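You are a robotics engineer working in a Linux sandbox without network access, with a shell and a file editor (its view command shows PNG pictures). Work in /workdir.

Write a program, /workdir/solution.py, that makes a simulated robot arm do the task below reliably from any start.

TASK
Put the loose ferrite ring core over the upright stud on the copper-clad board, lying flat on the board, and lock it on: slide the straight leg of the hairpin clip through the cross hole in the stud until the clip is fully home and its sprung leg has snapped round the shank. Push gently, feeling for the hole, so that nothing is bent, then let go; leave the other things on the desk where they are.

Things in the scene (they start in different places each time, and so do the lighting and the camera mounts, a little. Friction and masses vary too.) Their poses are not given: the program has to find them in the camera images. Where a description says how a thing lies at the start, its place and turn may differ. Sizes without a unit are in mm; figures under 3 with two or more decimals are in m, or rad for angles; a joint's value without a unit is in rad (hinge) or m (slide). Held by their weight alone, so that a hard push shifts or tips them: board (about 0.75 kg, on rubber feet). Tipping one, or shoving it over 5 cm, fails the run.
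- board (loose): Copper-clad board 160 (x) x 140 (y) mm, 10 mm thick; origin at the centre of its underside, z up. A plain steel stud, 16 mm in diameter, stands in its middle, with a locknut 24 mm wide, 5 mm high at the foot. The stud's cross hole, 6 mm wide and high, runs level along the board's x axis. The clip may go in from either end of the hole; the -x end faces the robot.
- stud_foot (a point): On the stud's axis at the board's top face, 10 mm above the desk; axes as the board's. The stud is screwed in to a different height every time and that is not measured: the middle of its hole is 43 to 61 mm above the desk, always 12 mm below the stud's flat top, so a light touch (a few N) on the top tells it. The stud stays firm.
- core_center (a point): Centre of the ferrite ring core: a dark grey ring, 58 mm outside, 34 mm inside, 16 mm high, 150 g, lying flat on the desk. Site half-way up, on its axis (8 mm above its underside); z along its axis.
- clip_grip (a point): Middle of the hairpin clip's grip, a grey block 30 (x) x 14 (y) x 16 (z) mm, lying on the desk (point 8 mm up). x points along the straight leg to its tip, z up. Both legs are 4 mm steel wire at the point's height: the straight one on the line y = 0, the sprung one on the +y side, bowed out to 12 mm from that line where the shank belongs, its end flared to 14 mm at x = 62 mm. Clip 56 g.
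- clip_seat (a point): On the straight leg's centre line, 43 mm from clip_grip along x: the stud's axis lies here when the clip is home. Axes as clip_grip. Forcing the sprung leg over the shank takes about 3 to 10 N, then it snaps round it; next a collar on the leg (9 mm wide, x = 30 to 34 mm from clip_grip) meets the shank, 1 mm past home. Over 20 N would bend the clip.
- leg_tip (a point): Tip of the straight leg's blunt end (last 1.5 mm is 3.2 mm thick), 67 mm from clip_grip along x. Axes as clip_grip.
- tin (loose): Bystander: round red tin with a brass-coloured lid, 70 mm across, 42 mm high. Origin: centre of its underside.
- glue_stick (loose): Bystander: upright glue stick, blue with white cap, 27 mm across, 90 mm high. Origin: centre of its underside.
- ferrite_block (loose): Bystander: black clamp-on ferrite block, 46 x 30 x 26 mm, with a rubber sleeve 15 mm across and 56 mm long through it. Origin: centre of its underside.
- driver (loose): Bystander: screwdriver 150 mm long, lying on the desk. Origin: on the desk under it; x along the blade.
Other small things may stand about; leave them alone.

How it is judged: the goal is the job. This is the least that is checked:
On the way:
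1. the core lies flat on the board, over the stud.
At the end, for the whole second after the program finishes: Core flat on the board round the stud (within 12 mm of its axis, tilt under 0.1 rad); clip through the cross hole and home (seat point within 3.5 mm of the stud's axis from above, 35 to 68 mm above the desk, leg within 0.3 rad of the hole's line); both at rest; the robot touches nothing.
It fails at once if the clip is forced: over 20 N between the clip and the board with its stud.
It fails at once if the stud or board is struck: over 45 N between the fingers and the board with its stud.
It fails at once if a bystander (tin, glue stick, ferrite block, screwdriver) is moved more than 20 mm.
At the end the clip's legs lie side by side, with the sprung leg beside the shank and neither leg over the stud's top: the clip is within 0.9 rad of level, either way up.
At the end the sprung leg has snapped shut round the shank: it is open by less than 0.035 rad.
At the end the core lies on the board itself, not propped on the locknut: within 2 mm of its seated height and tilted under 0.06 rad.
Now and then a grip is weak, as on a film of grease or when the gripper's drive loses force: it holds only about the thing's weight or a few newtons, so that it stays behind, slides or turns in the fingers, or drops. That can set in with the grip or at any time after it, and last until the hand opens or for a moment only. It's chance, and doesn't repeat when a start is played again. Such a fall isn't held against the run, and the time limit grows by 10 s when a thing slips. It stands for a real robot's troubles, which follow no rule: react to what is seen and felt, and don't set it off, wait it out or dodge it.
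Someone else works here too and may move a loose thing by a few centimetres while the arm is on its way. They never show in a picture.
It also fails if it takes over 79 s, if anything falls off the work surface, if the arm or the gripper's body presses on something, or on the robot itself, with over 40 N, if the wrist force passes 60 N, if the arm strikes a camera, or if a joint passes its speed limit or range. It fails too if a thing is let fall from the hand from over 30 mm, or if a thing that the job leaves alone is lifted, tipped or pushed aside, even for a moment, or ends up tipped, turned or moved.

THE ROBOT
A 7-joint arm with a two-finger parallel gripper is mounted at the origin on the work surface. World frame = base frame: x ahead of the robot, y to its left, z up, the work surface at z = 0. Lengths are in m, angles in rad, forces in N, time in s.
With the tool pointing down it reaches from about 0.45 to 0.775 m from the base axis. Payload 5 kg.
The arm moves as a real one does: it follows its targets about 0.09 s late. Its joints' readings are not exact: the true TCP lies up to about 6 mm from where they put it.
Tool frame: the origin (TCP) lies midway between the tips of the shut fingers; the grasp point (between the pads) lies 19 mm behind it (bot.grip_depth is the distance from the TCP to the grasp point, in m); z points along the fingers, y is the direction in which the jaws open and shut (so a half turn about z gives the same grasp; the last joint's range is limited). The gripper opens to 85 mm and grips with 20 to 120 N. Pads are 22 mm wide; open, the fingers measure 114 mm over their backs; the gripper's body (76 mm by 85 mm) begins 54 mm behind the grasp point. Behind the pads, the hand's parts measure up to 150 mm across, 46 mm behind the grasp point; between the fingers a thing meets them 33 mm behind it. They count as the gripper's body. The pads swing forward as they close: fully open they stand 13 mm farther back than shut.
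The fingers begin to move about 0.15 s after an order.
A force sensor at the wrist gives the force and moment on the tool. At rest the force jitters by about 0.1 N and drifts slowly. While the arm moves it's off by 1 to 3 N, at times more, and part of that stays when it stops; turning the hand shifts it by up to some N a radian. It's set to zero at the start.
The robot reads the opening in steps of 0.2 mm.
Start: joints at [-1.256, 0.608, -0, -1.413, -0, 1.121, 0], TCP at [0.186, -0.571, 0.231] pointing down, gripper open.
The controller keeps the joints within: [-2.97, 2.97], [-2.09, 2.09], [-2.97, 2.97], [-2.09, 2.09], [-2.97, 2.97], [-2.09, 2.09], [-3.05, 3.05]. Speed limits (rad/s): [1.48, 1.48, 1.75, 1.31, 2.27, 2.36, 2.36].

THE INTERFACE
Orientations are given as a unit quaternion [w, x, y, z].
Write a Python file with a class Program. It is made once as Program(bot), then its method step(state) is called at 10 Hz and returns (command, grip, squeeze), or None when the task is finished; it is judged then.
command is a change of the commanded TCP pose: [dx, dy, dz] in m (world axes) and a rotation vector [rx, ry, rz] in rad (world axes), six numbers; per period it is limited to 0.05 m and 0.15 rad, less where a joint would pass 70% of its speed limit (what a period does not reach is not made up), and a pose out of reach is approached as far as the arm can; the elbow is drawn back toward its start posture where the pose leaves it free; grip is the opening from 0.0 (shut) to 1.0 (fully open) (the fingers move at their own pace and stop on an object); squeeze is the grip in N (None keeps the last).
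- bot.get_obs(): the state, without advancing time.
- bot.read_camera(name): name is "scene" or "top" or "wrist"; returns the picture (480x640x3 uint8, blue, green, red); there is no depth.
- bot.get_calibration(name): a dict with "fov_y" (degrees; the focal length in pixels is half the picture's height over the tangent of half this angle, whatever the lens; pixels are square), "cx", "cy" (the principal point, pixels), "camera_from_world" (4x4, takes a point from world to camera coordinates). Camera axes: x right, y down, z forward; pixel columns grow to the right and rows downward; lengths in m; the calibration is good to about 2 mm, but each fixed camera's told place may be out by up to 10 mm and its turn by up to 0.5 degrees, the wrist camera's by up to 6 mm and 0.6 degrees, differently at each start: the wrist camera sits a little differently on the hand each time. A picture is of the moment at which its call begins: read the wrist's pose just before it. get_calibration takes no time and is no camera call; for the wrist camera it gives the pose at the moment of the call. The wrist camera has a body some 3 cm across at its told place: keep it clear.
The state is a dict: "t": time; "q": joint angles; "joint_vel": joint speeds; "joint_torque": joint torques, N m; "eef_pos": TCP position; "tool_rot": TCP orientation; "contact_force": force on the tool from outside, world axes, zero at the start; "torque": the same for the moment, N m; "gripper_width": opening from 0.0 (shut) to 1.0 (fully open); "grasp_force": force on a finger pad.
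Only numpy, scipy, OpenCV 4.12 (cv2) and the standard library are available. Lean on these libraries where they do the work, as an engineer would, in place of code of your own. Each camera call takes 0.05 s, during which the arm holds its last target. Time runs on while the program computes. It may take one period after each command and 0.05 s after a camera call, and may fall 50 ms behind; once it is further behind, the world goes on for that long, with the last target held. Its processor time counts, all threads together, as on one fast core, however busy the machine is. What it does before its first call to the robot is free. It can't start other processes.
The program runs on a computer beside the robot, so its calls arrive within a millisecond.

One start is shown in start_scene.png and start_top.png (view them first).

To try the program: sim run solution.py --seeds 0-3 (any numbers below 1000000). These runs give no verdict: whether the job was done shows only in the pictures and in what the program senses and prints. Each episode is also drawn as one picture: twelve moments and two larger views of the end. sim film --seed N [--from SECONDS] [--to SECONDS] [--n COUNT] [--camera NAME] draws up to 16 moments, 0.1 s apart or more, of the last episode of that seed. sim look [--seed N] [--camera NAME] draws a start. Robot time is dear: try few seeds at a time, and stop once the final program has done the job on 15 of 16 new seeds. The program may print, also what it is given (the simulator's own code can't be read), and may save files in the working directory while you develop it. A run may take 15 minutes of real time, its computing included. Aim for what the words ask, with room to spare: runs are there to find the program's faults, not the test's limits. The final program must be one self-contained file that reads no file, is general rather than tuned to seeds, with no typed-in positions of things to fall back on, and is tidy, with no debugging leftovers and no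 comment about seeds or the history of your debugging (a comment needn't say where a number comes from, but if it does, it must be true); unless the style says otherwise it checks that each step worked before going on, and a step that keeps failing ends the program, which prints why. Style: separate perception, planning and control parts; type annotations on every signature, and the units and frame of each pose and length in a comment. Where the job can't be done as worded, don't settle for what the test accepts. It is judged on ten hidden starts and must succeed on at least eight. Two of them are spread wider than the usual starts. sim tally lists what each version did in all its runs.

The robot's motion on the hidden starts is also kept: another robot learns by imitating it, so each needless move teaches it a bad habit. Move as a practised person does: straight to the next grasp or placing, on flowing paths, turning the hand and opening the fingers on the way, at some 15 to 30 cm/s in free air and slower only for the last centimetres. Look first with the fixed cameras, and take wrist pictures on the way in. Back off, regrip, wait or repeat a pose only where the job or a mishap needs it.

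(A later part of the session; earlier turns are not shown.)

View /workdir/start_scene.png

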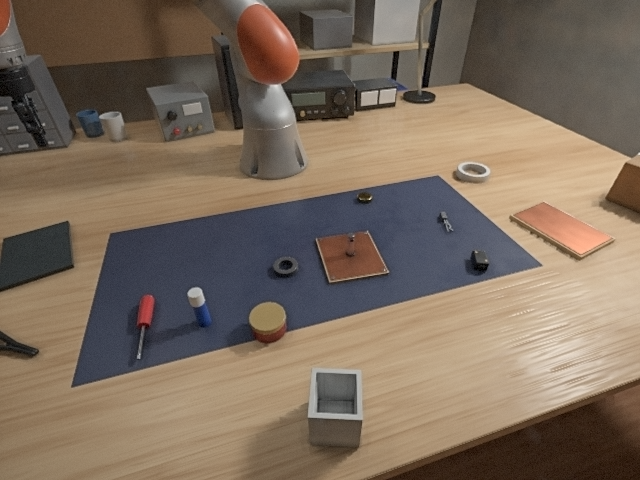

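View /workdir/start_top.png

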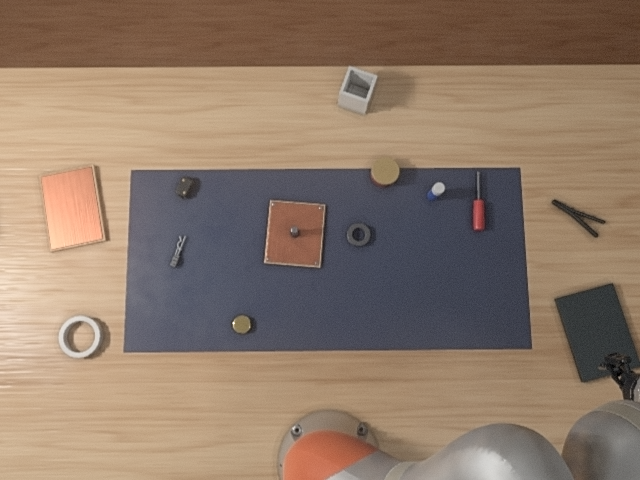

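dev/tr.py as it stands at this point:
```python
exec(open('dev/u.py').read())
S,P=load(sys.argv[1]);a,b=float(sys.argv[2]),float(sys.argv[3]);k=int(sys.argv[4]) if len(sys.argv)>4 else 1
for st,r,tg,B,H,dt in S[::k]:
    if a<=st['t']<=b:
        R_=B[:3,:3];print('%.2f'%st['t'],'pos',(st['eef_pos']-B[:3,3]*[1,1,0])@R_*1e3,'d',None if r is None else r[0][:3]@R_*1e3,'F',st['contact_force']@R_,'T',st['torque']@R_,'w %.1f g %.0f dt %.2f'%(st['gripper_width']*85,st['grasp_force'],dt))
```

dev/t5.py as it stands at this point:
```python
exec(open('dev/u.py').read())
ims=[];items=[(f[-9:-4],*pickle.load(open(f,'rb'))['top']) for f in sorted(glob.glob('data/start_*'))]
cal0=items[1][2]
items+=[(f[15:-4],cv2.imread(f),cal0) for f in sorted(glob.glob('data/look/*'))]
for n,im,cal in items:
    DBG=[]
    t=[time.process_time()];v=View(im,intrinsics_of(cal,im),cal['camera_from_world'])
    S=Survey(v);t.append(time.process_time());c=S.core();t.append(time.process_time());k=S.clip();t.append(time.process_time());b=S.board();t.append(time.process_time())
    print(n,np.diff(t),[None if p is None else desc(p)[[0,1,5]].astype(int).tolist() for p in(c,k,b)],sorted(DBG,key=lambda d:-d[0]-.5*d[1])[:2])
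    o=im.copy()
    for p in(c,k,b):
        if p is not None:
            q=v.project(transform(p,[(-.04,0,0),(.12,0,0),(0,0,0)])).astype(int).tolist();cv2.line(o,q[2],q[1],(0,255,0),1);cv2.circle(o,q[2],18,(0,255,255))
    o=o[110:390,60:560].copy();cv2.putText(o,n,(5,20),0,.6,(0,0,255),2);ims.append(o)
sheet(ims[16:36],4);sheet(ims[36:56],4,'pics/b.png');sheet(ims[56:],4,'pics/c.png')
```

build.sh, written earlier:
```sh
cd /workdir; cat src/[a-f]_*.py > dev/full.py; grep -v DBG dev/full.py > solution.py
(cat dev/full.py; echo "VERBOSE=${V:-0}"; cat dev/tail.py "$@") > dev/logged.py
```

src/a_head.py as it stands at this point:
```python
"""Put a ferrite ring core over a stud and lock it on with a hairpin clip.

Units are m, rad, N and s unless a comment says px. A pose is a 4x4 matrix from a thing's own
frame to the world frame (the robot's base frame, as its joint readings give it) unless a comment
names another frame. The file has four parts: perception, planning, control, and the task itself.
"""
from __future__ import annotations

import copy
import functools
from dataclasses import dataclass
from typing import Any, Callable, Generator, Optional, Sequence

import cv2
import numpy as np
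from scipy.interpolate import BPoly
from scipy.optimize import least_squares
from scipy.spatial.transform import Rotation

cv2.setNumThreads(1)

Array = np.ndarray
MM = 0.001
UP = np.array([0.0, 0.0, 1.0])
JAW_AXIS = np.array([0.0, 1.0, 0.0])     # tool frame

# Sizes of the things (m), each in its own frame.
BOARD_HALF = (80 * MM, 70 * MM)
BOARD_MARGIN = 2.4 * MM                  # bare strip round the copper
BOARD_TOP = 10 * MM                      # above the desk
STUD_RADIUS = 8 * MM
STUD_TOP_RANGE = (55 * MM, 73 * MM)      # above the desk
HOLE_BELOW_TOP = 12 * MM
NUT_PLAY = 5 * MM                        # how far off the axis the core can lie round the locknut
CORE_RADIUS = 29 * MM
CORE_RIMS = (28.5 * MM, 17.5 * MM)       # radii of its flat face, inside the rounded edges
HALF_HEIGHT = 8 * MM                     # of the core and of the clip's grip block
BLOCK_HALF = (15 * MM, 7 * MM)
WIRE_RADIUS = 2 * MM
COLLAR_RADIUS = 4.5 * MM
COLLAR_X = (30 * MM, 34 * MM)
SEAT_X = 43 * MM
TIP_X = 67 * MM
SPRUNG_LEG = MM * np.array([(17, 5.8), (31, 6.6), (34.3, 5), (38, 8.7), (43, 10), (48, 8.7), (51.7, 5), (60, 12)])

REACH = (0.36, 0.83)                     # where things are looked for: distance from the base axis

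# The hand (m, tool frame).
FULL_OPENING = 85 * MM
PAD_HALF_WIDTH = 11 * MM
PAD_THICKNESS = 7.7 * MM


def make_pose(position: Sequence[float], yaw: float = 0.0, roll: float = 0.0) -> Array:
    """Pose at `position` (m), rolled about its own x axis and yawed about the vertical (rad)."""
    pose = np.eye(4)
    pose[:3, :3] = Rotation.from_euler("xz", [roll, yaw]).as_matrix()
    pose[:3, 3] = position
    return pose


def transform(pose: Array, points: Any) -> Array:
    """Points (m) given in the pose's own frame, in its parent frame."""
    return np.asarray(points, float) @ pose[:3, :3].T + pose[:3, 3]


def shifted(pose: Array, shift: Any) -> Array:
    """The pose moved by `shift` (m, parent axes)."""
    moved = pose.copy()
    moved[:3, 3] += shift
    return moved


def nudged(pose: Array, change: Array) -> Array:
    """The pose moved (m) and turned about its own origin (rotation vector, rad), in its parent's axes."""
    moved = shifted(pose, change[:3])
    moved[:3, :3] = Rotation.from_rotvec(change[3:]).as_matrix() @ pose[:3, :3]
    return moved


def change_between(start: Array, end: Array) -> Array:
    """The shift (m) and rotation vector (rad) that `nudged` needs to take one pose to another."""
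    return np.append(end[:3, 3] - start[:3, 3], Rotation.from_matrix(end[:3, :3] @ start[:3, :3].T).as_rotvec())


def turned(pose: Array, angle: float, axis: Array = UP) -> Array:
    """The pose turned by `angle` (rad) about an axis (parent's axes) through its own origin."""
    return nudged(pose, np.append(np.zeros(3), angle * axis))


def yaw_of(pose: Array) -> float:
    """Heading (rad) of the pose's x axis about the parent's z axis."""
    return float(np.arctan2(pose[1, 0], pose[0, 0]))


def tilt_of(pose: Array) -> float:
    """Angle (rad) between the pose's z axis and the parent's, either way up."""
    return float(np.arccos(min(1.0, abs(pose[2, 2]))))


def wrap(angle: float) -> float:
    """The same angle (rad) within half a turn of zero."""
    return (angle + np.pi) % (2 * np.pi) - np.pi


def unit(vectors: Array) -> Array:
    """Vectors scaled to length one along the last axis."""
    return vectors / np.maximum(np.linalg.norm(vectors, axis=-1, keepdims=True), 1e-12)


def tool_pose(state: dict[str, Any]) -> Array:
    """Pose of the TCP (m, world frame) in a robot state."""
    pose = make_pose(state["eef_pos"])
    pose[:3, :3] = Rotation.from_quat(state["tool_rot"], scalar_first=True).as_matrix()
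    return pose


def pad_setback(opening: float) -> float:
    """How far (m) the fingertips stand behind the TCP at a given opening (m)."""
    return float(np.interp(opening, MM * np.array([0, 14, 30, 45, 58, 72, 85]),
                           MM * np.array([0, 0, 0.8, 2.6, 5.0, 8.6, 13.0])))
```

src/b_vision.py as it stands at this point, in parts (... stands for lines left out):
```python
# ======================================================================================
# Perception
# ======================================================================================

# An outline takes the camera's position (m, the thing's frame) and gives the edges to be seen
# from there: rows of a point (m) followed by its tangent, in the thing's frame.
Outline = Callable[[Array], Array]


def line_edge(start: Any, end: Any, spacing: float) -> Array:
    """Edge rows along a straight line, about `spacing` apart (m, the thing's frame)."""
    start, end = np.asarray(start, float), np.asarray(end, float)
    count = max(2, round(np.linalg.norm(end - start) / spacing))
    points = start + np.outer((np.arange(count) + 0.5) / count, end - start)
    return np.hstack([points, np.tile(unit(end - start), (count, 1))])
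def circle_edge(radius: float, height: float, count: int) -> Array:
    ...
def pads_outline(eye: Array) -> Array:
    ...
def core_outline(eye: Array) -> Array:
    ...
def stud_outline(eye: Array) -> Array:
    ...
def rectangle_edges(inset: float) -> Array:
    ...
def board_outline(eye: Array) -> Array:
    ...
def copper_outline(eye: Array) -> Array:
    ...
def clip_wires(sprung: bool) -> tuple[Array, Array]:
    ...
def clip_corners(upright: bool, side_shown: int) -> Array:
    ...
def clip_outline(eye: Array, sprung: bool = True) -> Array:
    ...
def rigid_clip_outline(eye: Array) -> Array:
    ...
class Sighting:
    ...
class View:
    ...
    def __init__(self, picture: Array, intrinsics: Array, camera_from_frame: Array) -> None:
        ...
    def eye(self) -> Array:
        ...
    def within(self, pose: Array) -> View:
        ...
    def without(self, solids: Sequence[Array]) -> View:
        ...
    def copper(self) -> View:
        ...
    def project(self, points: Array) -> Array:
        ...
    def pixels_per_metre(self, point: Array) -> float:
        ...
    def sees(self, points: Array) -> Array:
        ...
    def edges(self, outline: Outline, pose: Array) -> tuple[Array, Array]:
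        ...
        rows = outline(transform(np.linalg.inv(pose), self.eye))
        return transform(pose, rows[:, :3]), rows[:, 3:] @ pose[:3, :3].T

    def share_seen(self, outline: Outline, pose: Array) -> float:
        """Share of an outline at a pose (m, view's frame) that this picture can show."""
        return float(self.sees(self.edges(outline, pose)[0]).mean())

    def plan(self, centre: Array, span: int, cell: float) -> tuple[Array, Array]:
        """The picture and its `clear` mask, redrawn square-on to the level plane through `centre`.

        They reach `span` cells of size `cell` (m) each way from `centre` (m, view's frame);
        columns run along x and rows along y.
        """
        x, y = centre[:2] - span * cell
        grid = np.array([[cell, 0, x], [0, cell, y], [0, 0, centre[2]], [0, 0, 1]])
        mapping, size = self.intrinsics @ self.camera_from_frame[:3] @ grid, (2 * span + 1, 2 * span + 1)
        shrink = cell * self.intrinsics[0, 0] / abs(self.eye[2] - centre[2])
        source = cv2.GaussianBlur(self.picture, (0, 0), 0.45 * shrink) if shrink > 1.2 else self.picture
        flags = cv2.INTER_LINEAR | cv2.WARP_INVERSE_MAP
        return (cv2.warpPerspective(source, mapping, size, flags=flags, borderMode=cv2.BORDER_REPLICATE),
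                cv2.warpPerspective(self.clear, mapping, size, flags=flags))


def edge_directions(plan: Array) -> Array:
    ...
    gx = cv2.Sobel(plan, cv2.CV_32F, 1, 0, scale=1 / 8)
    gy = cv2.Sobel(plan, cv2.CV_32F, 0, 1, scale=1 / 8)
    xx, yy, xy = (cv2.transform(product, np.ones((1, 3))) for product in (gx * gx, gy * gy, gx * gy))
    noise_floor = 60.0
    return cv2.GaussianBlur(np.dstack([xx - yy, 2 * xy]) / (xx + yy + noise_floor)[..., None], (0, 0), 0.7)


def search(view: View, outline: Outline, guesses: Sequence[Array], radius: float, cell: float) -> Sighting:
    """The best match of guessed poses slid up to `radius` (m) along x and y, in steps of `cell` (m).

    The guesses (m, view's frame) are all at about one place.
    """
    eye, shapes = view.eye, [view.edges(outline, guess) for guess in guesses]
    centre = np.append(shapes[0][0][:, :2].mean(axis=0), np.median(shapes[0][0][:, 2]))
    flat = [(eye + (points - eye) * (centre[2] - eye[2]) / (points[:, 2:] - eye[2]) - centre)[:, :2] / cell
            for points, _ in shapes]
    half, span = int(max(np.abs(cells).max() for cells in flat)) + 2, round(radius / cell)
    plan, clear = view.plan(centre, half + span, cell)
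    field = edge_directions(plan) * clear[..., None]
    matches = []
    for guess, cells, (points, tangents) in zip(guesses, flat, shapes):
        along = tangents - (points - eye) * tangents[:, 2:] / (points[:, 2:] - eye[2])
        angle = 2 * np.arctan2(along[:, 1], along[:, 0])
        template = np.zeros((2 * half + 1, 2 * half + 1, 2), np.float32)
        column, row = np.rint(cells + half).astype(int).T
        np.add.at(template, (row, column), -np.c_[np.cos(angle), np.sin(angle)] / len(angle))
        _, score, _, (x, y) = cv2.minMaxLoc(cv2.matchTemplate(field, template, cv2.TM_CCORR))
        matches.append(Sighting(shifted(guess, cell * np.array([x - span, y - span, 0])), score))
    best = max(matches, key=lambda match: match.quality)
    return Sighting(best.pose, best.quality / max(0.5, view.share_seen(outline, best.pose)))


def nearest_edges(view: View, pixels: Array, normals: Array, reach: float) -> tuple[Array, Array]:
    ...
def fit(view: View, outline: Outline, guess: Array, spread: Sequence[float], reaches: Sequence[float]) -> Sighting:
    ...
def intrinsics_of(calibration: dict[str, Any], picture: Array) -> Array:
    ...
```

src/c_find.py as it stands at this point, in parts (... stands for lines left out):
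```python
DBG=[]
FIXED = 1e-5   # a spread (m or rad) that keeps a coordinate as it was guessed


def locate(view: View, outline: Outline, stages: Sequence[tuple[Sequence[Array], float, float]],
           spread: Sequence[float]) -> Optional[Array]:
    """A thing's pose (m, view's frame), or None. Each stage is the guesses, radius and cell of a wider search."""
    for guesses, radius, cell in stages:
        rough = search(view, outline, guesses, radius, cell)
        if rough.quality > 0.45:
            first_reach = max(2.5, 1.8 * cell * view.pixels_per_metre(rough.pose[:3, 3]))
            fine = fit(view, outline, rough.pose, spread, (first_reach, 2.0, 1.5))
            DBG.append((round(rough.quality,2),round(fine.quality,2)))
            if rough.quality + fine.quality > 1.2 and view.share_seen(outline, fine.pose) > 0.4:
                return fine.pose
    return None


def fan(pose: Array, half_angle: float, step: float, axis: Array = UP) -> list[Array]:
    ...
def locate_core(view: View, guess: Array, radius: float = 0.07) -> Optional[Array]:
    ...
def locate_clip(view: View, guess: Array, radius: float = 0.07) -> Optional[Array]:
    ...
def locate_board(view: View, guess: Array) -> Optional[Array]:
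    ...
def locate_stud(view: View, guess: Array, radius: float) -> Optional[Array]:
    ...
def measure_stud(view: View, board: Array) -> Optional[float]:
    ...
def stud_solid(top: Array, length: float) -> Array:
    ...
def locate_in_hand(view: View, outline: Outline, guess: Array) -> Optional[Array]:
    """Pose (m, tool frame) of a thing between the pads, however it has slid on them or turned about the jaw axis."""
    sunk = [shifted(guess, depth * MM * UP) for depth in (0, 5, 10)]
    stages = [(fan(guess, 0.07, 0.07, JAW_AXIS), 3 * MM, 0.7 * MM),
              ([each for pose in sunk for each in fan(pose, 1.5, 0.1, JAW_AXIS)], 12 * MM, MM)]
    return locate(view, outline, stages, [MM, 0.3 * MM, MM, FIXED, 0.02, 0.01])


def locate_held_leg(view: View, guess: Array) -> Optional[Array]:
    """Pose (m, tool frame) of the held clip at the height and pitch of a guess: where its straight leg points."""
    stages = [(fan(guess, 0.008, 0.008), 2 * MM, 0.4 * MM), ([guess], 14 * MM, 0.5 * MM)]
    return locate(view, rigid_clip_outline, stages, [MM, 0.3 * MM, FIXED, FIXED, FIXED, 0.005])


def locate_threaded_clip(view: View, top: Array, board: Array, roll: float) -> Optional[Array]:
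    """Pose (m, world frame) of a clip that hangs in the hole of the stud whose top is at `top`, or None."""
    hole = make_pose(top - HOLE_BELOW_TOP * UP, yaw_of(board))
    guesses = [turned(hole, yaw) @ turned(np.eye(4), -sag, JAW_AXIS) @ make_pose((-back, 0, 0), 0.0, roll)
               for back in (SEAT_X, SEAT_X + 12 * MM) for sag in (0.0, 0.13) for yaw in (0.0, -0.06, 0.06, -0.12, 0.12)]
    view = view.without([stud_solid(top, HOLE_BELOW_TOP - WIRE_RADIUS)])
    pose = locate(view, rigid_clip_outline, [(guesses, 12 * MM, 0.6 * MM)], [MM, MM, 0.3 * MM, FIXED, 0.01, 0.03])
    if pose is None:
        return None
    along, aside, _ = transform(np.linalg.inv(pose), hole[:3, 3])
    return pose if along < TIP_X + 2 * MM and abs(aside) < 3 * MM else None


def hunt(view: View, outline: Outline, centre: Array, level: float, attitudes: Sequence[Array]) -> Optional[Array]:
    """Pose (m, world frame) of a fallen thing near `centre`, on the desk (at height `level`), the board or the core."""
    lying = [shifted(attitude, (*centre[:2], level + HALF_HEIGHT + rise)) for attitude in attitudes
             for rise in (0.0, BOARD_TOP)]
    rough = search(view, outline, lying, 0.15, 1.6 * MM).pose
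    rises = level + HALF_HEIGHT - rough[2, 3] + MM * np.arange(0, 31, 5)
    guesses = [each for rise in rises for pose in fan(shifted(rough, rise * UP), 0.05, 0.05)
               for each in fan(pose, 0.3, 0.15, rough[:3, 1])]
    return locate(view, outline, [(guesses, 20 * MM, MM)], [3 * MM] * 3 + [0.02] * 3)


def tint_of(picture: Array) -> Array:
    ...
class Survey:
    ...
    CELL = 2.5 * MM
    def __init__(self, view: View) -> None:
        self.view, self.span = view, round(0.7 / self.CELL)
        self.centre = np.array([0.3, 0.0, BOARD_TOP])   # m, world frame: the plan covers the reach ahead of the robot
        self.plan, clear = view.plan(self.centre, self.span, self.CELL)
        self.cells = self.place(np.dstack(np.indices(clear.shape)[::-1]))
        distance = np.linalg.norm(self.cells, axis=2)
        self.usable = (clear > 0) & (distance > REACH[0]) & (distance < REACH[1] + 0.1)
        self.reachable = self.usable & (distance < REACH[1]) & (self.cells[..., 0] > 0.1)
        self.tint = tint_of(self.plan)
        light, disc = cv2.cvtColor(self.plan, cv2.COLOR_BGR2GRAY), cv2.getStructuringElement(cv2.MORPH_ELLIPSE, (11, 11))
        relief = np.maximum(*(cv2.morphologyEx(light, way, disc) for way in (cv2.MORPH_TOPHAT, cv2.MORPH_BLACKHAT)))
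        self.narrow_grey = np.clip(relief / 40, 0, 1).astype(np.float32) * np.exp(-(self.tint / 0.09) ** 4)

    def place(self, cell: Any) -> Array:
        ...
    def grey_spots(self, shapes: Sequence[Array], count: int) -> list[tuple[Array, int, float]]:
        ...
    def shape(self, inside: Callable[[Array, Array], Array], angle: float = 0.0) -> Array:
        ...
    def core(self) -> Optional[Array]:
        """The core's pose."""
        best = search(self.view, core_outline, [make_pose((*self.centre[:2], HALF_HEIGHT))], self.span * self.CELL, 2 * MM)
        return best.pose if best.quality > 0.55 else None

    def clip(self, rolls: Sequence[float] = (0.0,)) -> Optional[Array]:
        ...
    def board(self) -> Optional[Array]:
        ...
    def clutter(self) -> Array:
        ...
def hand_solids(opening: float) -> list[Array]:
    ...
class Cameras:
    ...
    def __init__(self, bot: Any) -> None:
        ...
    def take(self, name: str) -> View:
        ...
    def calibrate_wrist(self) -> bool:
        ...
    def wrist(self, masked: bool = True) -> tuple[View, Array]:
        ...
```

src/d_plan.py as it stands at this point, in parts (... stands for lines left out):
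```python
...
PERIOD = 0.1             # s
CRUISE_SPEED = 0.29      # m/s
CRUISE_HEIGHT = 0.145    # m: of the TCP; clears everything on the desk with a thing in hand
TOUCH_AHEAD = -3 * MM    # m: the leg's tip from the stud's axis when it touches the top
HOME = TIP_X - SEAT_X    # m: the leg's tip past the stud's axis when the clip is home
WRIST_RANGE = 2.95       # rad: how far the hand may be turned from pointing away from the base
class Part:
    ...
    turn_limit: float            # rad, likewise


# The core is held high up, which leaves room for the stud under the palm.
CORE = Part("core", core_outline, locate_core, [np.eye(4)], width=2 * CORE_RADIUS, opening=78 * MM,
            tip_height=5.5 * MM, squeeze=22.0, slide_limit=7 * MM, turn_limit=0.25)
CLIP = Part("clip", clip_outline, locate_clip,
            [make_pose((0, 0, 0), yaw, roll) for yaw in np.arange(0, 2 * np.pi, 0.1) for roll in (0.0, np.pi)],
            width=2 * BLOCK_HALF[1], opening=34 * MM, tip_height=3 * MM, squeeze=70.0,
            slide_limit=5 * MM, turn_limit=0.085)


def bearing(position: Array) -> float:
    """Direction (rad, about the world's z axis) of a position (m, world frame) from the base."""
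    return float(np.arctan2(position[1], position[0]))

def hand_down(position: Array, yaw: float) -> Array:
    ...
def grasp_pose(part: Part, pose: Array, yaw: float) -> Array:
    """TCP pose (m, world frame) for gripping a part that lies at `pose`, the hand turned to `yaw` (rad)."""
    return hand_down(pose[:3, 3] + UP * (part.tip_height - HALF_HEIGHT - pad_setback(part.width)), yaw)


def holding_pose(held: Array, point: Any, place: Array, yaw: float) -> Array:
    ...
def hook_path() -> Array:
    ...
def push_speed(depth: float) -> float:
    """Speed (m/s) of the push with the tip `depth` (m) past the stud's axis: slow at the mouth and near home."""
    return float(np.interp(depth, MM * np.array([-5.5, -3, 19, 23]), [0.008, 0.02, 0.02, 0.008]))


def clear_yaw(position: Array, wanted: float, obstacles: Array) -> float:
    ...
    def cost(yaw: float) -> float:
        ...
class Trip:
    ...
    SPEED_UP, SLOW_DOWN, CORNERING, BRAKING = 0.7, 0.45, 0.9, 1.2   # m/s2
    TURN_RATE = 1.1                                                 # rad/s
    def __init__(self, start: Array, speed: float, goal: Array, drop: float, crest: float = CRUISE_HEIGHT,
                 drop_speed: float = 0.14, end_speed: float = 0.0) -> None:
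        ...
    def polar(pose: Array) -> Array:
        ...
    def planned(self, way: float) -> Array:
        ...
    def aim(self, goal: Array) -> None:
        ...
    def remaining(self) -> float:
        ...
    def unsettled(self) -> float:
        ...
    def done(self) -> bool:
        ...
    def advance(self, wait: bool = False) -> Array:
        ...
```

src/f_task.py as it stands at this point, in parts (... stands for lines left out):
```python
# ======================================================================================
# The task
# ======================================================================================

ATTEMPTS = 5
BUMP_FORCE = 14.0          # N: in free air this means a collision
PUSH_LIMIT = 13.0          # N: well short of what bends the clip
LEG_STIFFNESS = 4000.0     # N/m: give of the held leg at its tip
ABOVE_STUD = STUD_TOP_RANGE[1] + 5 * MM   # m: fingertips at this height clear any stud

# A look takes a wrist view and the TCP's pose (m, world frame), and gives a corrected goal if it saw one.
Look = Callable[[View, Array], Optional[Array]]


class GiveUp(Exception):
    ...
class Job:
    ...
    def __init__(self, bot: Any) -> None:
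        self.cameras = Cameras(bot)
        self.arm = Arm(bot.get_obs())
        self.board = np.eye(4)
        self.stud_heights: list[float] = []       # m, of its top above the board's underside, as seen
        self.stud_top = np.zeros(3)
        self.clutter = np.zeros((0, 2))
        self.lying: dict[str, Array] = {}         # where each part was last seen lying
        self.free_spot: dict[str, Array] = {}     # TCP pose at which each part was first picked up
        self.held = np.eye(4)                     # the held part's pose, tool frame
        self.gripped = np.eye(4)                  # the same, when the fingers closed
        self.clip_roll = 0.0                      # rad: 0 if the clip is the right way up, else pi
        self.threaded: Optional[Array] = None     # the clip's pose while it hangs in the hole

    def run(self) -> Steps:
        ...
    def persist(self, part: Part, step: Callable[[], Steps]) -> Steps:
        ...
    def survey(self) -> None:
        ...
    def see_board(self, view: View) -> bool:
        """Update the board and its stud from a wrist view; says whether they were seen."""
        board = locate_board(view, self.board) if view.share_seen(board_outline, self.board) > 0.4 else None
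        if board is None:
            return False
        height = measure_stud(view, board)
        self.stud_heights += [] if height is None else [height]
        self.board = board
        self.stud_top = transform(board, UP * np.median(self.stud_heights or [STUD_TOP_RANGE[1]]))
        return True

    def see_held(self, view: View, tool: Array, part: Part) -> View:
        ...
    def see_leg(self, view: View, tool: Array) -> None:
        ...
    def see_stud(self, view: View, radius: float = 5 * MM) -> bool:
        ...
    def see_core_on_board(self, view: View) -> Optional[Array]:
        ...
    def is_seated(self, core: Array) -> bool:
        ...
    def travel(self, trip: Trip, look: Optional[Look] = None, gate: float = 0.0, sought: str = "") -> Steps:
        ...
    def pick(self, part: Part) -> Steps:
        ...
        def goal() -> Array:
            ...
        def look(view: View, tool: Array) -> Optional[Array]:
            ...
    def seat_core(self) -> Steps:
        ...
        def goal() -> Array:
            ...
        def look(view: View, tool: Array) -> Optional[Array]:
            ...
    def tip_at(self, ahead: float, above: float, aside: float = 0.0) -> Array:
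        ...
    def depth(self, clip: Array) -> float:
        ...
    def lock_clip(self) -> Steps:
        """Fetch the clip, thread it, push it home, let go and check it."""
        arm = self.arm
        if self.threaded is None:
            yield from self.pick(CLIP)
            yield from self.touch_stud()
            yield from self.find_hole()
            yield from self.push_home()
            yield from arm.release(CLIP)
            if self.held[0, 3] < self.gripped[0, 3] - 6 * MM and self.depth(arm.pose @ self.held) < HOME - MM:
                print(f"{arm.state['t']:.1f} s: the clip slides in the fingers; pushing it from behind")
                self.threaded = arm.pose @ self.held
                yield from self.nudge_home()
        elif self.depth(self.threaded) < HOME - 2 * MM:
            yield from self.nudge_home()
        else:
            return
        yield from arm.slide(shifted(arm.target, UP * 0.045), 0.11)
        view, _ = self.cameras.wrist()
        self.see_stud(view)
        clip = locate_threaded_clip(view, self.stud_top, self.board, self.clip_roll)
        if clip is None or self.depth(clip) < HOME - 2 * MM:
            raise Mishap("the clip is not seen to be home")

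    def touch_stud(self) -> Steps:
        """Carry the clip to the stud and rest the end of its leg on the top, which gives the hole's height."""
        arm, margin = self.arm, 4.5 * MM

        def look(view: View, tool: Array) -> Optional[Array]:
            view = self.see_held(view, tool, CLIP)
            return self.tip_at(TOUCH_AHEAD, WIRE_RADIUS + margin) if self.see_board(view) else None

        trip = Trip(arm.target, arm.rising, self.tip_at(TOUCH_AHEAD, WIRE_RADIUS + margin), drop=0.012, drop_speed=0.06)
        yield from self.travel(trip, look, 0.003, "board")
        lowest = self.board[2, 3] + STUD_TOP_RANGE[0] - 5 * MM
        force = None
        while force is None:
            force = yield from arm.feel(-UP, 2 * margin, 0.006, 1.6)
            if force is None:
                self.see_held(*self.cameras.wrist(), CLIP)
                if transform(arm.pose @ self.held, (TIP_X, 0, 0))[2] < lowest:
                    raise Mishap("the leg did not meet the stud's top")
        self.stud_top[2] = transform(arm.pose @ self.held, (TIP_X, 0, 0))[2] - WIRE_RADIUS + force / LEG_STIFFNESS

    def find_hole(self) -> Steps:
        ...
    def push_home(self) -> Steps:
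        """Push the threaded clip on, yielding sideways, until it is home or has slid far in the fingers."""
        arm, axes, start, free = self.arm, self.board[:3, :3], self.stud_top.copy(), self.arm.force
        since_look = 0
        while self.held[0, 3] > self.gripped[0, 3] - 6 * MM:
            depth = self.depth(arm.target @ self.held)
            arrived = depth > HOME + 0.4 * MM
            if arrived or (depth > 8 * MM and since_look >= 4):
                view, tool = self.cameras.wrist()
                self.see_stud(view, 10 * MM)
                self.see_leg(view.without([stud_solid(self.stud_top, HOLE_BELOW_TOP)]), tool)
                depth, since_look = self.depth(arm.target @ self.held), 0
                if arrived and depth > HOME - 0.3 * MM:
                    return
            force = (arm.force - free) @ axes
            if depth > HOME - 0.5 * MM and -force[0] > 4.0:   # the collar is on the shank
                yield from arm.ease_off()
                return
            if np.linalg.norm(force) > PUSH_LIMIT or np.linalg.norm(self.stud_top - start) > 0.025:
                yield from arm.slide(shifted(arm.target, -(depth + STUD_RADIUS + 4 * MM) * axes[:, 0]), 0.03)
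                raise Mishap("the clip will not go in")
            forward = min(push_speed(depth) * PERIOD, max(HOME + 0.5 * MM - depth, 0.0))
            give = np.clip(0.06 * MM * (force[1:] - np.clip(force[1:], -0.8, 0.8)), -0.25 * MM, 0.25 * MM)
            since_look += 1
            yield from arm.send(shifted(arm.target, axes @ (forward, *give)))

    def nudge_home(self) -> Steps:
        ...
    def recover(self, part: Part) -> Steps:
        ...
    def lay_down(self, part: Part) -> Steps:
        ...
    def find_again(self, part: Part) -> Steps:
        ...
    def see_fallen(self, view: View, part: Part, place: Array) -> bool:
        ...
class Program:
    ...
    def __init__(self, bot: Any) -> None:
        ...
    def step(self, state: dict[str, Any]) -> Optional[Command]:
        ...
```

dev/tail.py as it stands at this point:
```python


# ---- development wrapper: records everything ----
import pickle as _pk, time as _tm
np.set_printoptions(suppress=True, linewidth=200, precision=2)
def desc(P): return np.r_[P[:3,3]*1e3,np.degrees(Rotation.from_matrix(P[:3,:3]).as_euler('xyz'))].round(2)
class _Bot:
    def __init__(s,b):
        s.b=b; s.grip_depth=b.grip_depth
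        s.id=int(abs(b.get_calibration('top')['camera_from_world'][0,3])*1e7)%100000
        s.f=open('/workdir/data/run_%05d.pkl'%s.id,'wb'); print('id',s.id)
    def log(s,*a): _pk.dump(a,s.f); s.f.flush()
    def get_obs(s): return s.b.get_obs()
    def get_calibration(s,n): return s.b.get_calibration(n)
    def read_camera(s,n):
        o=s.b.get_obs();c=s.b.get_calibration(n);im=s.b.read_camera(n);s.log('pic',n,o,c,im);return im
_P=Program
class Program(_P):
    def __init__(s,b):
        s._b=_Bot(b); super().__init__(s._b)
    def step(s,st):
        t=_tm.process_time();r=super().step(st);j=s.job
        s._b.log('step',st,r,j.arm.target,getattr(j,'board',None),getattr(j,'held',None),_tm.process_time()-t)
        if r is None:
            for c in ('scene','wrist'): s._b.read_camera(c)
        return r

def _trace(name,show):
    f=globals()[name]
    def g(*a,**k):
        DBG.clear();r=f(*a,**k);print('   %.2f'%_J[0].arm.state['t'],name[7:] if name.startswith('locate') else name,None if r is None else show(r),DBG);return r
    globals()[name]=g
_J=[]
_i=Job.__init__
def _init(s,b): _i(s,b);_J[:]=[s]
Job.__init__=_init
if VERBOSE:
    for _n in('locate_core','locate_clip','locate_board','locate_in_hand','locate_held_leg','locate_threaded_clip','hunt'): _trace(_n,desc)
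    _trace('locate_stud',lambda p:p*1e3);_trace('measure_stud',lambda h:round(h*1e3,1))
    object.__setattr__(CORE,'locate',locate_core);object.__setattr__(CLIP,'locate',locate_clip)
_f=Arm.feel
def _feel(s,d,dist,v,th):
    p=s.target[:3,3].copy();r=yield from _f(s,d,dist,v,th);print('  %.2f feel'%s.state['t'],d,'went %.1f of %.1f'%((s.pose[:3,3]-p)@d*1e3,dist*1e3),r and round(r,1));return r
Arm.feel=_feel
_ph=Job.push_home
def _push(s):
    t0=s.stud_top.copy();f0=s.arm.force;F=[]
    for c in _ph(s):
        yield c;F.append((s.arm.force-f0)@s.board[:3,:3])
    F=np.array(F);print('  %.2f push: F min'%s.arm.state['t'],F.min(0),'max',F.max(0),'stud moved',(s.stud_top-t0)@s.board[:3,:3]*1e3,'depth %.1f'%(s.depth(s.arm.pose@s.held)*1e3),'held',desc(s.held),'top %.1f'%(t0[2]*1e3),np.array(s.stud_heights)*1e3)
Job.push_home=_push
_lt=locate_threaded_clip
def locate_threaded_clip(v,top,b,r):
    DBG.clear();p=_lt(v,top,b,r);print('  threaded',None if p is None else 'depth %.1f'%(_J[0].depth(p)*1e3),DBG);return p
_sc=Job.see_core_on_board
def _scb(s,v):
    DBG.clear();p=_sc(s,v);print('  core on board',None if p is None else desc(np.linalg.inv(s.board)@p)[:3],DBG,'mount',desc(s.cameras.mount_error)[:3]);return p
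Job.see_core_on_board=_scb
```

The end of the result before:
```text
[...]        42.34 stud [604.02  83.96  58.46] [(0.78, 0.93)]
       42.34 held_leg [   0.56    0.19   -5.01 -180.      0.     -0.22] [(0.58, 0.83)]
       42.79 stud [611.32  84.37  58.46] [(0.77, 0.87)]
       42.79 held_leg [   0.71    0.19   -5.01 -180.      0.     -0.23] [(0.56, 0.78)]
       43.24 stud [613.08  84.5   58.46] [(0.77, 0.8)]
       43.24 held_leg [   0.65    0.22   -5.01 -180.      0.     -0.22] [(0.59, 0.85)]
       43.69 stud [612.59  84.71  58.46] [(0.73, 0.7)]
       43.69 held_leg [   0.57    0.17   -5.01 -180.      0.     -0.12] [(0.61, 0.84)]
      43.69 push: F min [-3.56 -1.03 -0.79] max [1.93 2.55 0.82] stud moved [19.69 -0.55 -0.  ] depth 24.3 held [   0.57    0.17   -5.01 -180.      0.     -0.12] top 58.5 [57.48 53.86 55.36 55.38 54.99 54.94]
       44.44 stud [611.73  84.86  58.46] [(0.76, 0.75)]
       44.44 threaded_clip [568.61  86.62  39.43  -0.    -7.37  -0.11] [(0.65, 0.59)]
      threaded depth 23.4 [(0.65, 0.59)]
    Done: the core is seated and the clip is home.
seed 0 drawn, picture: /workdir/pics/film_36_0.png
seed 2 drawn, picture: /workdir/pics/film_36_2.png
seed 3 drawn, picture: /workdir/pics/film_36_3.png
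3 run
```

```bash
cd /workdir; cat > dev/fin.py <<'E'
exec(open('dev/u.py').read())
ims=[]
for i in sys.argv[1:]:
    S,P=load(i);n,o,c,im=P[-1];x=cv2.resize(im[110:340,250:430],None,fx=2.6,fy=2.6,interpolation=cv2.INTER_CUBIC);cv2.putText(x,i,(5,20),0,.7,(0,255,0),2);ims.append(x)
sheet(ims,4)
E
python3 dev/fin.py 28308 18104 61609; python3 dev/tr.py 61609 16.2 18
```

View /workdir/pics/a.png

```text
16.24 pos [-71.04   0.21  40.76] d [ 1.47  0.   -0.  ] F [-0.1  -0.14 -0.75] T [-0.02  0.02 -0.01] w 12.0 g 69 dt 0.00
16.34 pos [-70.03   0.2   40.76] d [ 2. -0. -0.] F [-0.47 -0.31 -1.04] T [-0.02  0.    0.  ] w 12.0 g 69 dt 0.00
16.44 pos [-68.44   0.18  40.77] d [ 2. -0. -0.] F [-0.58  0.04 -0.89] T [ 0.01  0.04 -0.01] w 12.0 g 69 dt 0.00
16.54 pos [-66.49   0.2   40.77] d [ 2. -0. -0.] F [-0.69 -0.18 -0.93] T [0.   0.02 0.01] w 12.0 g 69 dt 0.00
16.64 pos [-64.49   0.21  40.76] d [ 2. -0. -0.] F [-0.97  0.23 -0.54] T [-0.01  0.01 -0.  ] w 12.0 g 69 dt 0.00
16.74 pos [-62.49   0.21  40.76] d [ 2. -0. -0.] F [-0.45 -0.49 -1.07] T [ 0.01  0.01 -0.01] w 12.0 g 69 dt 0.00
16.84 pos [-60.49   0.21  40.76] d [ 2. -0. -0.] F [-0.15  0.35 -1.21] T [ 0.02  0.02 -0.02] w 12.0 g 69 dt 0.00
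16.94 pos [-58.63   0.26  40.73] d [2.  0.1 0. ] F [-2.66  2.28 -0.88] T [0.31 0.41 0.09] w 12.0 g 69 dt 0.04
17.09 pos [-56.58   0.4   40.71] d [ 2.    0.13 -0.  ] F [-3.23  2.76 -0.62] T [0.51 0.63 0.16] w 12.0 g 69 dt 0.00
17.19 pos [-54.66   0.53  40.72] d [ 2.    0.15 -0.  ] F [-0.57  3.09 -0.76] T [0.57 0.14 0.15] w 12.0 g 69 dt 0.00
17.29 pos [-52.81   0.62  40.69] d [ 2. -0. -0.] F [-3.58  0.62 -0.83] T [0.16 0.71 0.06] w 12.0 g 69 dt 0.00
17.39 pos [-50.86   0.57  40.67] d [ 2. -0. -0.] F [-4.14  0.09 -0.49] T [0.02 0.71 0.01] w 12.0 g 69 dt 0.05
17.54 pos [-48.75   0.55  40.66] d [ 2. -0. -0.] F [-4.33 -0.18 -0.67] T [-0.02  0.76  0.01] w 12.0 g 69 dt 0.00
17.64 pos [-46.85   0.56  40.67] d [ 2. -0. -0.] F [-3.7  -0.06 -0.43] T [-0.    0.73  0.01] w 12.0 g 69 dt 0.00
17.74 pos [-44.86   0.57  40.67] d [ 1.71 -0.    0.  ] F [-3.89  0.23 -0.29] T [0.   0.74 0.01] w 12.0 g 69 dt 0.00
17.84 pos [-42.94   0.57  40.67] d [ 2. -0. -0.] F [-3.86  0.34 -0.32] T [0.01 0.72 0.  ] w 12.0 g 69 dt 0.05
17.99 pos [-41.03   0.57  40.66] d [ 2. -0. -0.] F [-3.89  0.1  -1.07] T [-0.01  0.76  0.  ] w 12.0 g 69 dt 0.00
```

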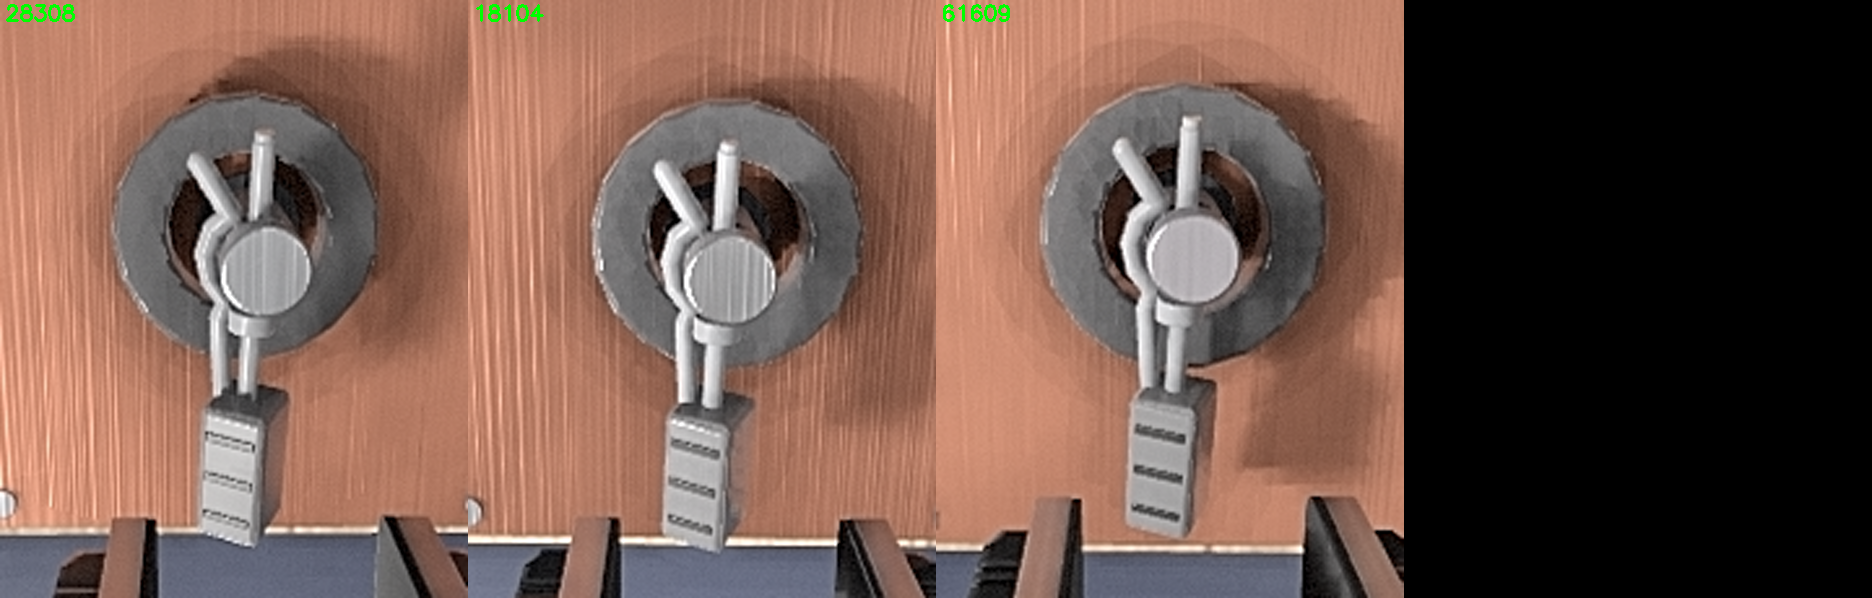

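```bash
cd /workdir; python3 - <<'E'
def sub(path,*pairs):
    s=open(path).read()
    for a,b in pairs:
        assert a in s,(path,a); s=s.replace(a,b)
    open(path,'w').write(s)
sub('src/a_head.py',('CORE_RIMS = (28.5 * MM, 17.5 * MM)','CORE_RIMS = (28.4 * MM, 17.4 * MM)'),
 ('PAD_THICKNESS = 7.7 * MM','PAD_THICKNESS = 7.7 * MM\nTIP_OVERHANG = 3.9 * MM                  # the fingertips meet a surface this far beyond where pictures put them'),
 ('Optional, Sequence','Optional, Sequence, Union'))
sub('src/b_vision.py',
 ('''guesses: Sequence[Array], radius: float, cell: float) -> Sighting:
    """The best match of guessed poses slid up to `radius` (m) along x and y, in steps of `cell` (m).''','''guesses: Sequence[Array], radius: Radius, cell: float) -> Sighting:
    """The best match of guessed poses slid up to `radius` (m) along x and y, in steps of `cell` (m).'''),
 ('Outline = Callable[[Array], Array]\n','Outline = Callable[[Array], Array]\nRadius = Union[float, tuple[float, float]]   # m: how far to search, or how far along x and along y\n'),
 ('''    half, span = int(max(np.abs(cells).max() for cells in flat)) + 2, round(radius / cell)
    plan, clear = view.plan(centre, half + span, cell)
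''','''    half = np.abs(np.vstack(flat)).max(axis=0).astype(int) + 2
    span = np.rint(np.broadcast_to(radius, 2) / cell).astype(int)
    plan, clear = view.plan(centre, half + span, cell)
'''),
 ('np.zeros((2 * half + 1, 2 * half + 1, 2), np.float32)','np.zeros((*(2 * half[::-1] + 1), 2), np.float32)'),
 ('''score, _, (x, y) = cv2''','''score, _, offset = cv2'''),('cell * np.array([x - span, y - span, 0])','cell * np.append(offset - span, 0)'),
 ('def plan(self, centre: Array, span: int, cell','def plan(self, centre: Array, span: Array, cell'),
 ('They reach `span` cells of size `cell` (m) each way from `centre` (m, view\'s frame);\n        columns run along x and rows along y.','They reach `span` cells (along x, along y) of size `cell` (m) each way from `centre`\n        (m, view\'s frame); columns run along x and rows along y.'),
 ('''        mapping, size = self.intrinsics @ self.camera_from_frame[:3] @ grid, (2 * span + 1, 2 * span + 1)''','''        mapping, size = self.intrinsics @ self.camera_from_frame[:3] @ grid, (2 * span + 1).tolist()'''))
sub('src/c_find.py',('Sequence[tuple[Sequence[Array], float, float]]','Sequence[tuple[Sequence[Array], Radius, float]]'),
 ('''self.view, self.span = view, round(0.7 / self.CELL)
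        self.centre = np.array([0.3, 0.0, BOARD_TOP])   # m, world frame: the plan covers the reach ahead of the robot''',
  '''self.view = view
        self.centre = np.array([0.5, 0.0, BOARD_TOP])   # m, world frame: the plan covers the reach ahead of the robot
        self.span = np.rint(np.array([0.42, 0.7]) / self.CELL).astype(int)'''),
 (' & (self.cells[..., 0] > 0.1)',''),
 ("self.span * self.CELL, 2 * MM)","(0.36, 0.66), 2 * MM)"),
 ('''    stages = [(fan(guess, 0.07, 0.07, JAW_AXIS), 3 * MM, 0.7 * MM),
              ([each for pose in sunk for each in fan(pose, 1.5, 0.1, JAW_AXIS)], 12 * MM, MM)]''',
  '''    stages = [(fan(guess, 0.07, 0.07, JAW_AXIS), (3 * MM, 0.0), 0.6 * MM),
              ([each for pose in sunk for each in fan(pose, 1.5, 0.1, JAW_AXIS)], (12 * MM, 0.0), 0.8 * MM)]'''),
 ('''    stages = [(fan(guess, 0.008, 0.008), 2 * MM, 0.4 * MM), ([guess], 14 * MM, 0.5 * MM)]
''','''    centred = turned(shifted(guess, -guess[1, 3] * JAW_AXIS), -yaw_of(guess))   # as the pads hold it
    stages = [(fan(centred, 0.007, 0.007), (14 * MM, 0.0), 0.4 * MM)]
'''),
 ('''make_pose((-back, 0, 0), 0.0, roll)
               for back in (SEAT_X, SEAT_X + 12 * MM) for sag in (0.0, 0.13) for yaw in (0.0, -0.06, 0.06, -0.12, 0.12)]''',
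  '''make_pose((-back, 0, 0), 0.0, roll + lean)
               for back, sag in ((SEAT_X, 0.12), (SEAT_X + 11 * MM, 0.14))
               for yaw in (0.0, -0.05, 0.05, -0.1, 0.1) for lean in (0.0, -0.3, 0.3)]'''),
 ('[(guesses, 12 * MM, 0.6 * MM)], [MM, MM, 0.3 * MM, FIXED, 0.01, 0.03])','[(guesses, 8 * MM, 0.7 * MM)], [MM, MM, FIXED, FIXED, FIXED, 0.03])'),
 ('''    lying = [shifted(attitude, (*centre[:2], level + HALF_HEIGHT + rise)) for attitude in attitudes
             for rise in (0.0, BOARD_TOP)]
    rough = search(view, outline, lying, 0.15, 1.6 * MM).pose''','''    lying = [shifted(attitude, (*centre[:2], level + HALF_HEIGHT + BOARD_TOP / 2)) for attitude in attitudes]
    rough = search(view, outline, lying, 0.15, 2 * MM).pose'''),
 ('for pose in fan(shifted(rough, rise * UP), 0.05, 0.05)','for pose in fan(shifted(rough, rise * UP), 0.06, 0.06)'),
 ('MM * np.arange(0, 31, 5)','MM * np.arange(0, 31, 6)'),('[(guesses, 20 * MM, MM)]','[(guesses, 14 * MM, MM)]'))
sub('src/d_plan.py',('np.arange(0, 2 * np.pi, 0.1)','np.linspace(0, 2 * np.pi, 48, endpoint=False)\n            '),
 ('tip_height=3 * MM','tip_height=2.5 * MM'),('turn_limit=0.085','turn_limit=0.1'),
 ('    return hand_down(pose[:3, 3] + UP * (part.tip_height - HALF_HEIGHT - pad_setback(part.width)), yaw)',
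  '    return hand_down(pose[:3, 3] + UP * (part.tip_height - HALF_HEIGHT + TIP_OVERHANG - pad_setback(part.width)), yaw)'),
 ('[0.008, 0.02, 0.02, 0.008]','[0.008, 0.017, 0.017, 0.008]'))
sub('src/f_task.py',
 ('''        self.stud_heights: list[float] = []       # m, of its top above the board's underside, as seen
''','''        self.stud_heights: list[tuple[float, float]] = []   # the hand's sideways speed (m/s), and the top's z seen then
'''),
 ('''        self.stud_heights += [] if height is None else [height]
        self.board = board
        self.stud_top = transform(board, UP * np.median(self.stud_heights or [STUD_TOP_RANGE[1]]))
''','''        if height is not None:   # pictures taken on the move are a little skewed, so the stillest counts
            self.stud_heights.append((float(np.linalg.norm(self.arm.last_change[:2])) / PERIOD, board[2, 3] + height))
        _, top = min(self.stud_heights, default=(0.0, board[2, 3] + STUD_TOP_RANGE[1]))
        self.board, self.stud_top = board, np.append(board[:2, 3], top)
'''),
 ('arm, margin = self.arm, 4.5 * MM','arm, margin = self.arm, 6 * MM'),('2 * margin, 0.006, 1.6','margin + 3 * MM, 0.007, 1.6'),
 ('''        since_look = 0
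        while self.held''','''        sprung_side = np.cos(self.clip_roll)   # along the board's y axis
        since_look, lead = 0, MM * np.array([0.7 * sprung_side, -1.0])   # takes up the play in the hole
        while self.held'''),
 ('''            give = np.clip(0.06 * MM * (force[1:] - np.clip(force[1:], -0.8, 0.8)), -0.25 * MM, 0.25 * MM)
            since_look += 1
''','''            press = HOLD_DOWN if depth < SNAPPED else 0.0
            excess = np.array([force[1] - np.clip(force[1], -1.0, 1.0), force[2] - press])
            give = np.clip(0.07 * MM * excess, -0.3 * MM, 0.3 * MM) + 0.4 * lead
            since_look, lead = since_look + 1, 0.6 * lead
'''),
 ('''        """Push the threaded clip on, yielding sideways, until it is home or has slid far in the fingers."""''',
  '''        """Push the threaded clip on until it is home or has slid far in the fingers.

        The leg yields sideways to the spring, and bears on the hole's floor so that the board does not slide.
        """'''),
 ('LEG_STIFFNESS =','HOLD_DOWN = 5.0            # N: on the hole\'s floor while the sprung leg is forced over the shank\nSNAPPED = HOME - 4 * MM    # m: with the tip this far past the axis the sprung leg has closed behind the shank\nLEG_STIFFNESS ='),
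 ('self.depth(self.threaded) < HOME - 2 * MM','self.depth(self.threaded) < SNAPPED'),('self.depth(clip) < HOME - 2 * MM','self.depth(clip) < SNAPPED'),
 ('''        if pose is None:
            pose = hunt(''','''        if pose is None:
            pose = part.locate(view, self.lying[part.name])
        if pose is None:
            pose = hunt('''))
E
sed -i 's/np.array(s.stud_heights)\*1e3/round(min(s.stud_heights,default=(0,0))[1]*1e3,1)/' dev/tail.py
cat > dev/t7.py <<'E'
exec(open('dev/u.py').read())
for i in sys.argv[1:]:
    S,V=views(i);T=[];Pi=[];fails=0;dt=[]
    for k,(o,v,tool) in enumerate(V):
        w=o['gripper_width']*85;vt=v.within(tool)
        st=min(S,key=lambda s:abs(s[0]['t']-o['t']))
        if 11<w<14 and (np.linalg.norm(tool[:2,3]-S[-1][3][:2,3])>.066):
            t=time.process_time();g=st[4].copy();g=make_pose([0,0,g[2,3]],0,np.pi);a=locate_in_hand(vt,clip_outline,g);b=locate_held_leg(vt,g);dt.append(time.process_time()-t)
            Pi.append(np.nan if a is None else desc(a)[4]);T.append(np.nan if b is None else transform(b,(TIP_X,0,0))[1]*1e3)
    print(i,'pitch',np.array(Pi).round(1),'\n   tip y',np.array(T),np.mean(dt))
    o,v,tool=V[-1];B=S[-1][3];DBG.clear();z=np.median([s[2][2,3] for s in S[-14:-8]])-S[-1][4][2,3]+.012
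    top=locate_stud(v,np.append(B[:2,3],z),.025);c=locate_threaded_clip(v,top,B,0);print('   final',DBG,desc(np.linalg.inv(make_pose(top,yaw_of(B)))@c@make_pose((SEAT_X,0,0))))
E
python3 dev/t7.py 28308 18104 61609; python3 dev/t5.py | awk '{print}' | grep -c None;  V=0 sh dev/build.sh; sim run dev/logged.py --seeds 3,4,5,6
```

```text
28308 pitch [-2.9  0.6  1.3  1.2  0.3  0.1  0.1 -0.2  0.1] 
   tip y [  nan -0.36 -0.33 -0.27 -0.28 -0.25 -0.31 -0.31 -0.27] 0.023107540222222254
   final [(0.71, 0.73), (0.68, 0.72)] [ -0.42   0.65 -12.   -17.19  -6.88  -2.31]
18104 pitch [0.5 0.2 1.1 0.5 0.7 1.1] 
   tip y [0.26 0.3  0.35 0.41 0.41 0.47] 0.0227524545
   final [(0.72, 0.85), (0.64, 0.6)] [  0.24   0.84 -12.   -17.19  -6.88  -1.91]
61609 pitch [ 1.2  1.1  0.8  0.6  0.4  0.2  0.5  0.8  nan  nan  1.8  1.3  0.7  0.5  0.5 -0.3  1.8  1.7  0.4  0.1  0.1  0.3  1.3] 
   tip y [ 0.18  0.16  0.15  0.14  0.05  0.06  0.09 -0.05   nan   nan  0.15  0.11  0.11  0.12  0.05  0.63  0.17  0.17  0.12  0.1   0.04  0.04  0.06] 0.03572520456521738
   final [(0.75, 0.87), (0.67, 0.73)] [ -1.01   0.85 -12.   -17.19  -6.88  -2.29]
0
seed 3: ran (19.57 s, 0.28 s of it while the program computed)
  peaks (forces smoothed over 0.04 s; joint_speed as a share of its limit): {'wrist_N': 10.46, 'joint_speed': 0.39}; upsets: ['core was moved 25 mm at 1.6 s']
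  printed:
    id 61609
      7.27 feel [-0. -0. -1.] went 1.3 of 4.0 5.1
      core on board [-0.82  1.26 18.23] [(0.68, 0.77)] mount [-1.13  1.4  -2.71]
      13.62 feel [-0. -0. -1.] went 6.4 of 9.0 3.5
      15.32 feel [ 1.    0.07 -0.  ] went 5.8 of 6.0 None
      17.38 push: F min [-4.87 -0.64 -0.14] max [0.32 2.2  7.01] stud moved [-0.63  0.21 -0.  ] depth 24.7 held [   0.38    0.09   -1.59 -180.      0.     -0.02] top 57.1 56.7
      threaded depth 22.5 [(0.67, 0.64)]
    Done: the core is seated and the clip is home.
seed 4: ran (19.85 s, 0.25 s of it while the program computed)
  peaks (forces smoothed over 0.04 s; joint_speed as a share of its limit): {'wrist_N': 10.85, 'joint_speed': 0.33}
  printed:
    id 23205
      7.60 feel [-0. -0. -1.] went 2.8 of 4.0 9.9
      core on board [-0.25  0.07 18.47] [(0.64, 0.76)] mount [-0.33  1.41  4.8 ]
      14.00 feel [-0. -0. -1.] went 4.4 of 9.0 2.2
      15.70 feel [ 0.93 -0.37 -0.  ] went 5.8 of 6.0 None
      17.65 push: F min [-5.62 -0.57  0.13] max [0.24 1.54 6.62] stud moved [-0.09  0.53 -0.  ] depth 23.6 held [   0.56   -0.08   -1.6  -180.      0.     -0.2 ] top 67.4 65.2
      threaded depth 23.3 [(0.69, 0.77)]
    Done: the core is seated and the clip is home.
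seed 5: ran (20.63 s, 0.28 s of it while the program computed)
  peaks (forces smoothed over 0.04 s; joint_speed as a share of its limit): {'wrist_N': 14.41, 'joint_speed': 0.62}
  printed:
    id 2958
      7.13 feel [-0. -0. -1.] went 0.3 of 4.0 11.7
      core on board [ 0.19 -0.06 19.15] [(0.7, 0.79)] mount [2.51 2.54 2.32]
      14.68 feel [-0. -0. -1.] went 5.0 of 9.0 3.1
      16.38 feel [ 0.98 -0.21 -0.  ] went 5.8 of 6.0 None
      18.43 push: F min [-4.6  -0.24 -0.07] max [0.47 2.17 6.38] stud moved [-0.03  0.27 -0.  ] depth 24.5 held [   0.5     0.23   -1.6  -180.     -0.      0.05] top 59.0 57.2
      threaded depth 23.8 [(0.66, 0.81)]
    Done: the core is seated and the clip is home.
seed 6: ran (23.72 s, 0.17 s of it while the program computed)
  peaks (forces smoothed over 0.04 s; joint_speed as a share of its limit): {'wrist_N': 9.62, 'joint_speed': 0.31}
  printed:
    id 44850
      10.43 feel [-0. -0. -1.] went 3.2 of 4.0 9.2
      core on board [-0.13  0.08 18.06] [(0.68, 0.72)] mount [-1.53  3.1  -4.59]
      17.77 feel [-0. -0. -1.] went 7.8 of 9.0 3.7
      19.48 feel [ 0.99 -0.12 -0.  ] went 5.8 of 6.0 None
      21.52 push: F min [-5.16 -0.05  0.14] max [0.24 1.67 6.9 ] stud moved [-0.75 -0.21 -0.  ] depth 24.3 held [   0.21    0.09   -1.6  -180.     -0.     -0.14] top 72.8 73.7
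      threaded depth 23.5 [(0.62, 0.71)]
    Done: the core is seated and the clip is home.
seed 3 drawn, picture: /workdir/pics/film_40_3.png
seed 4 drawn, picture: /workdir/pics/film_40_4.png
seed 5 drawn, picture: /workdir/pics/film_40_5.png
seed 6 drawn, picture: /workdir/pics/film_40_6.png
4 run
```

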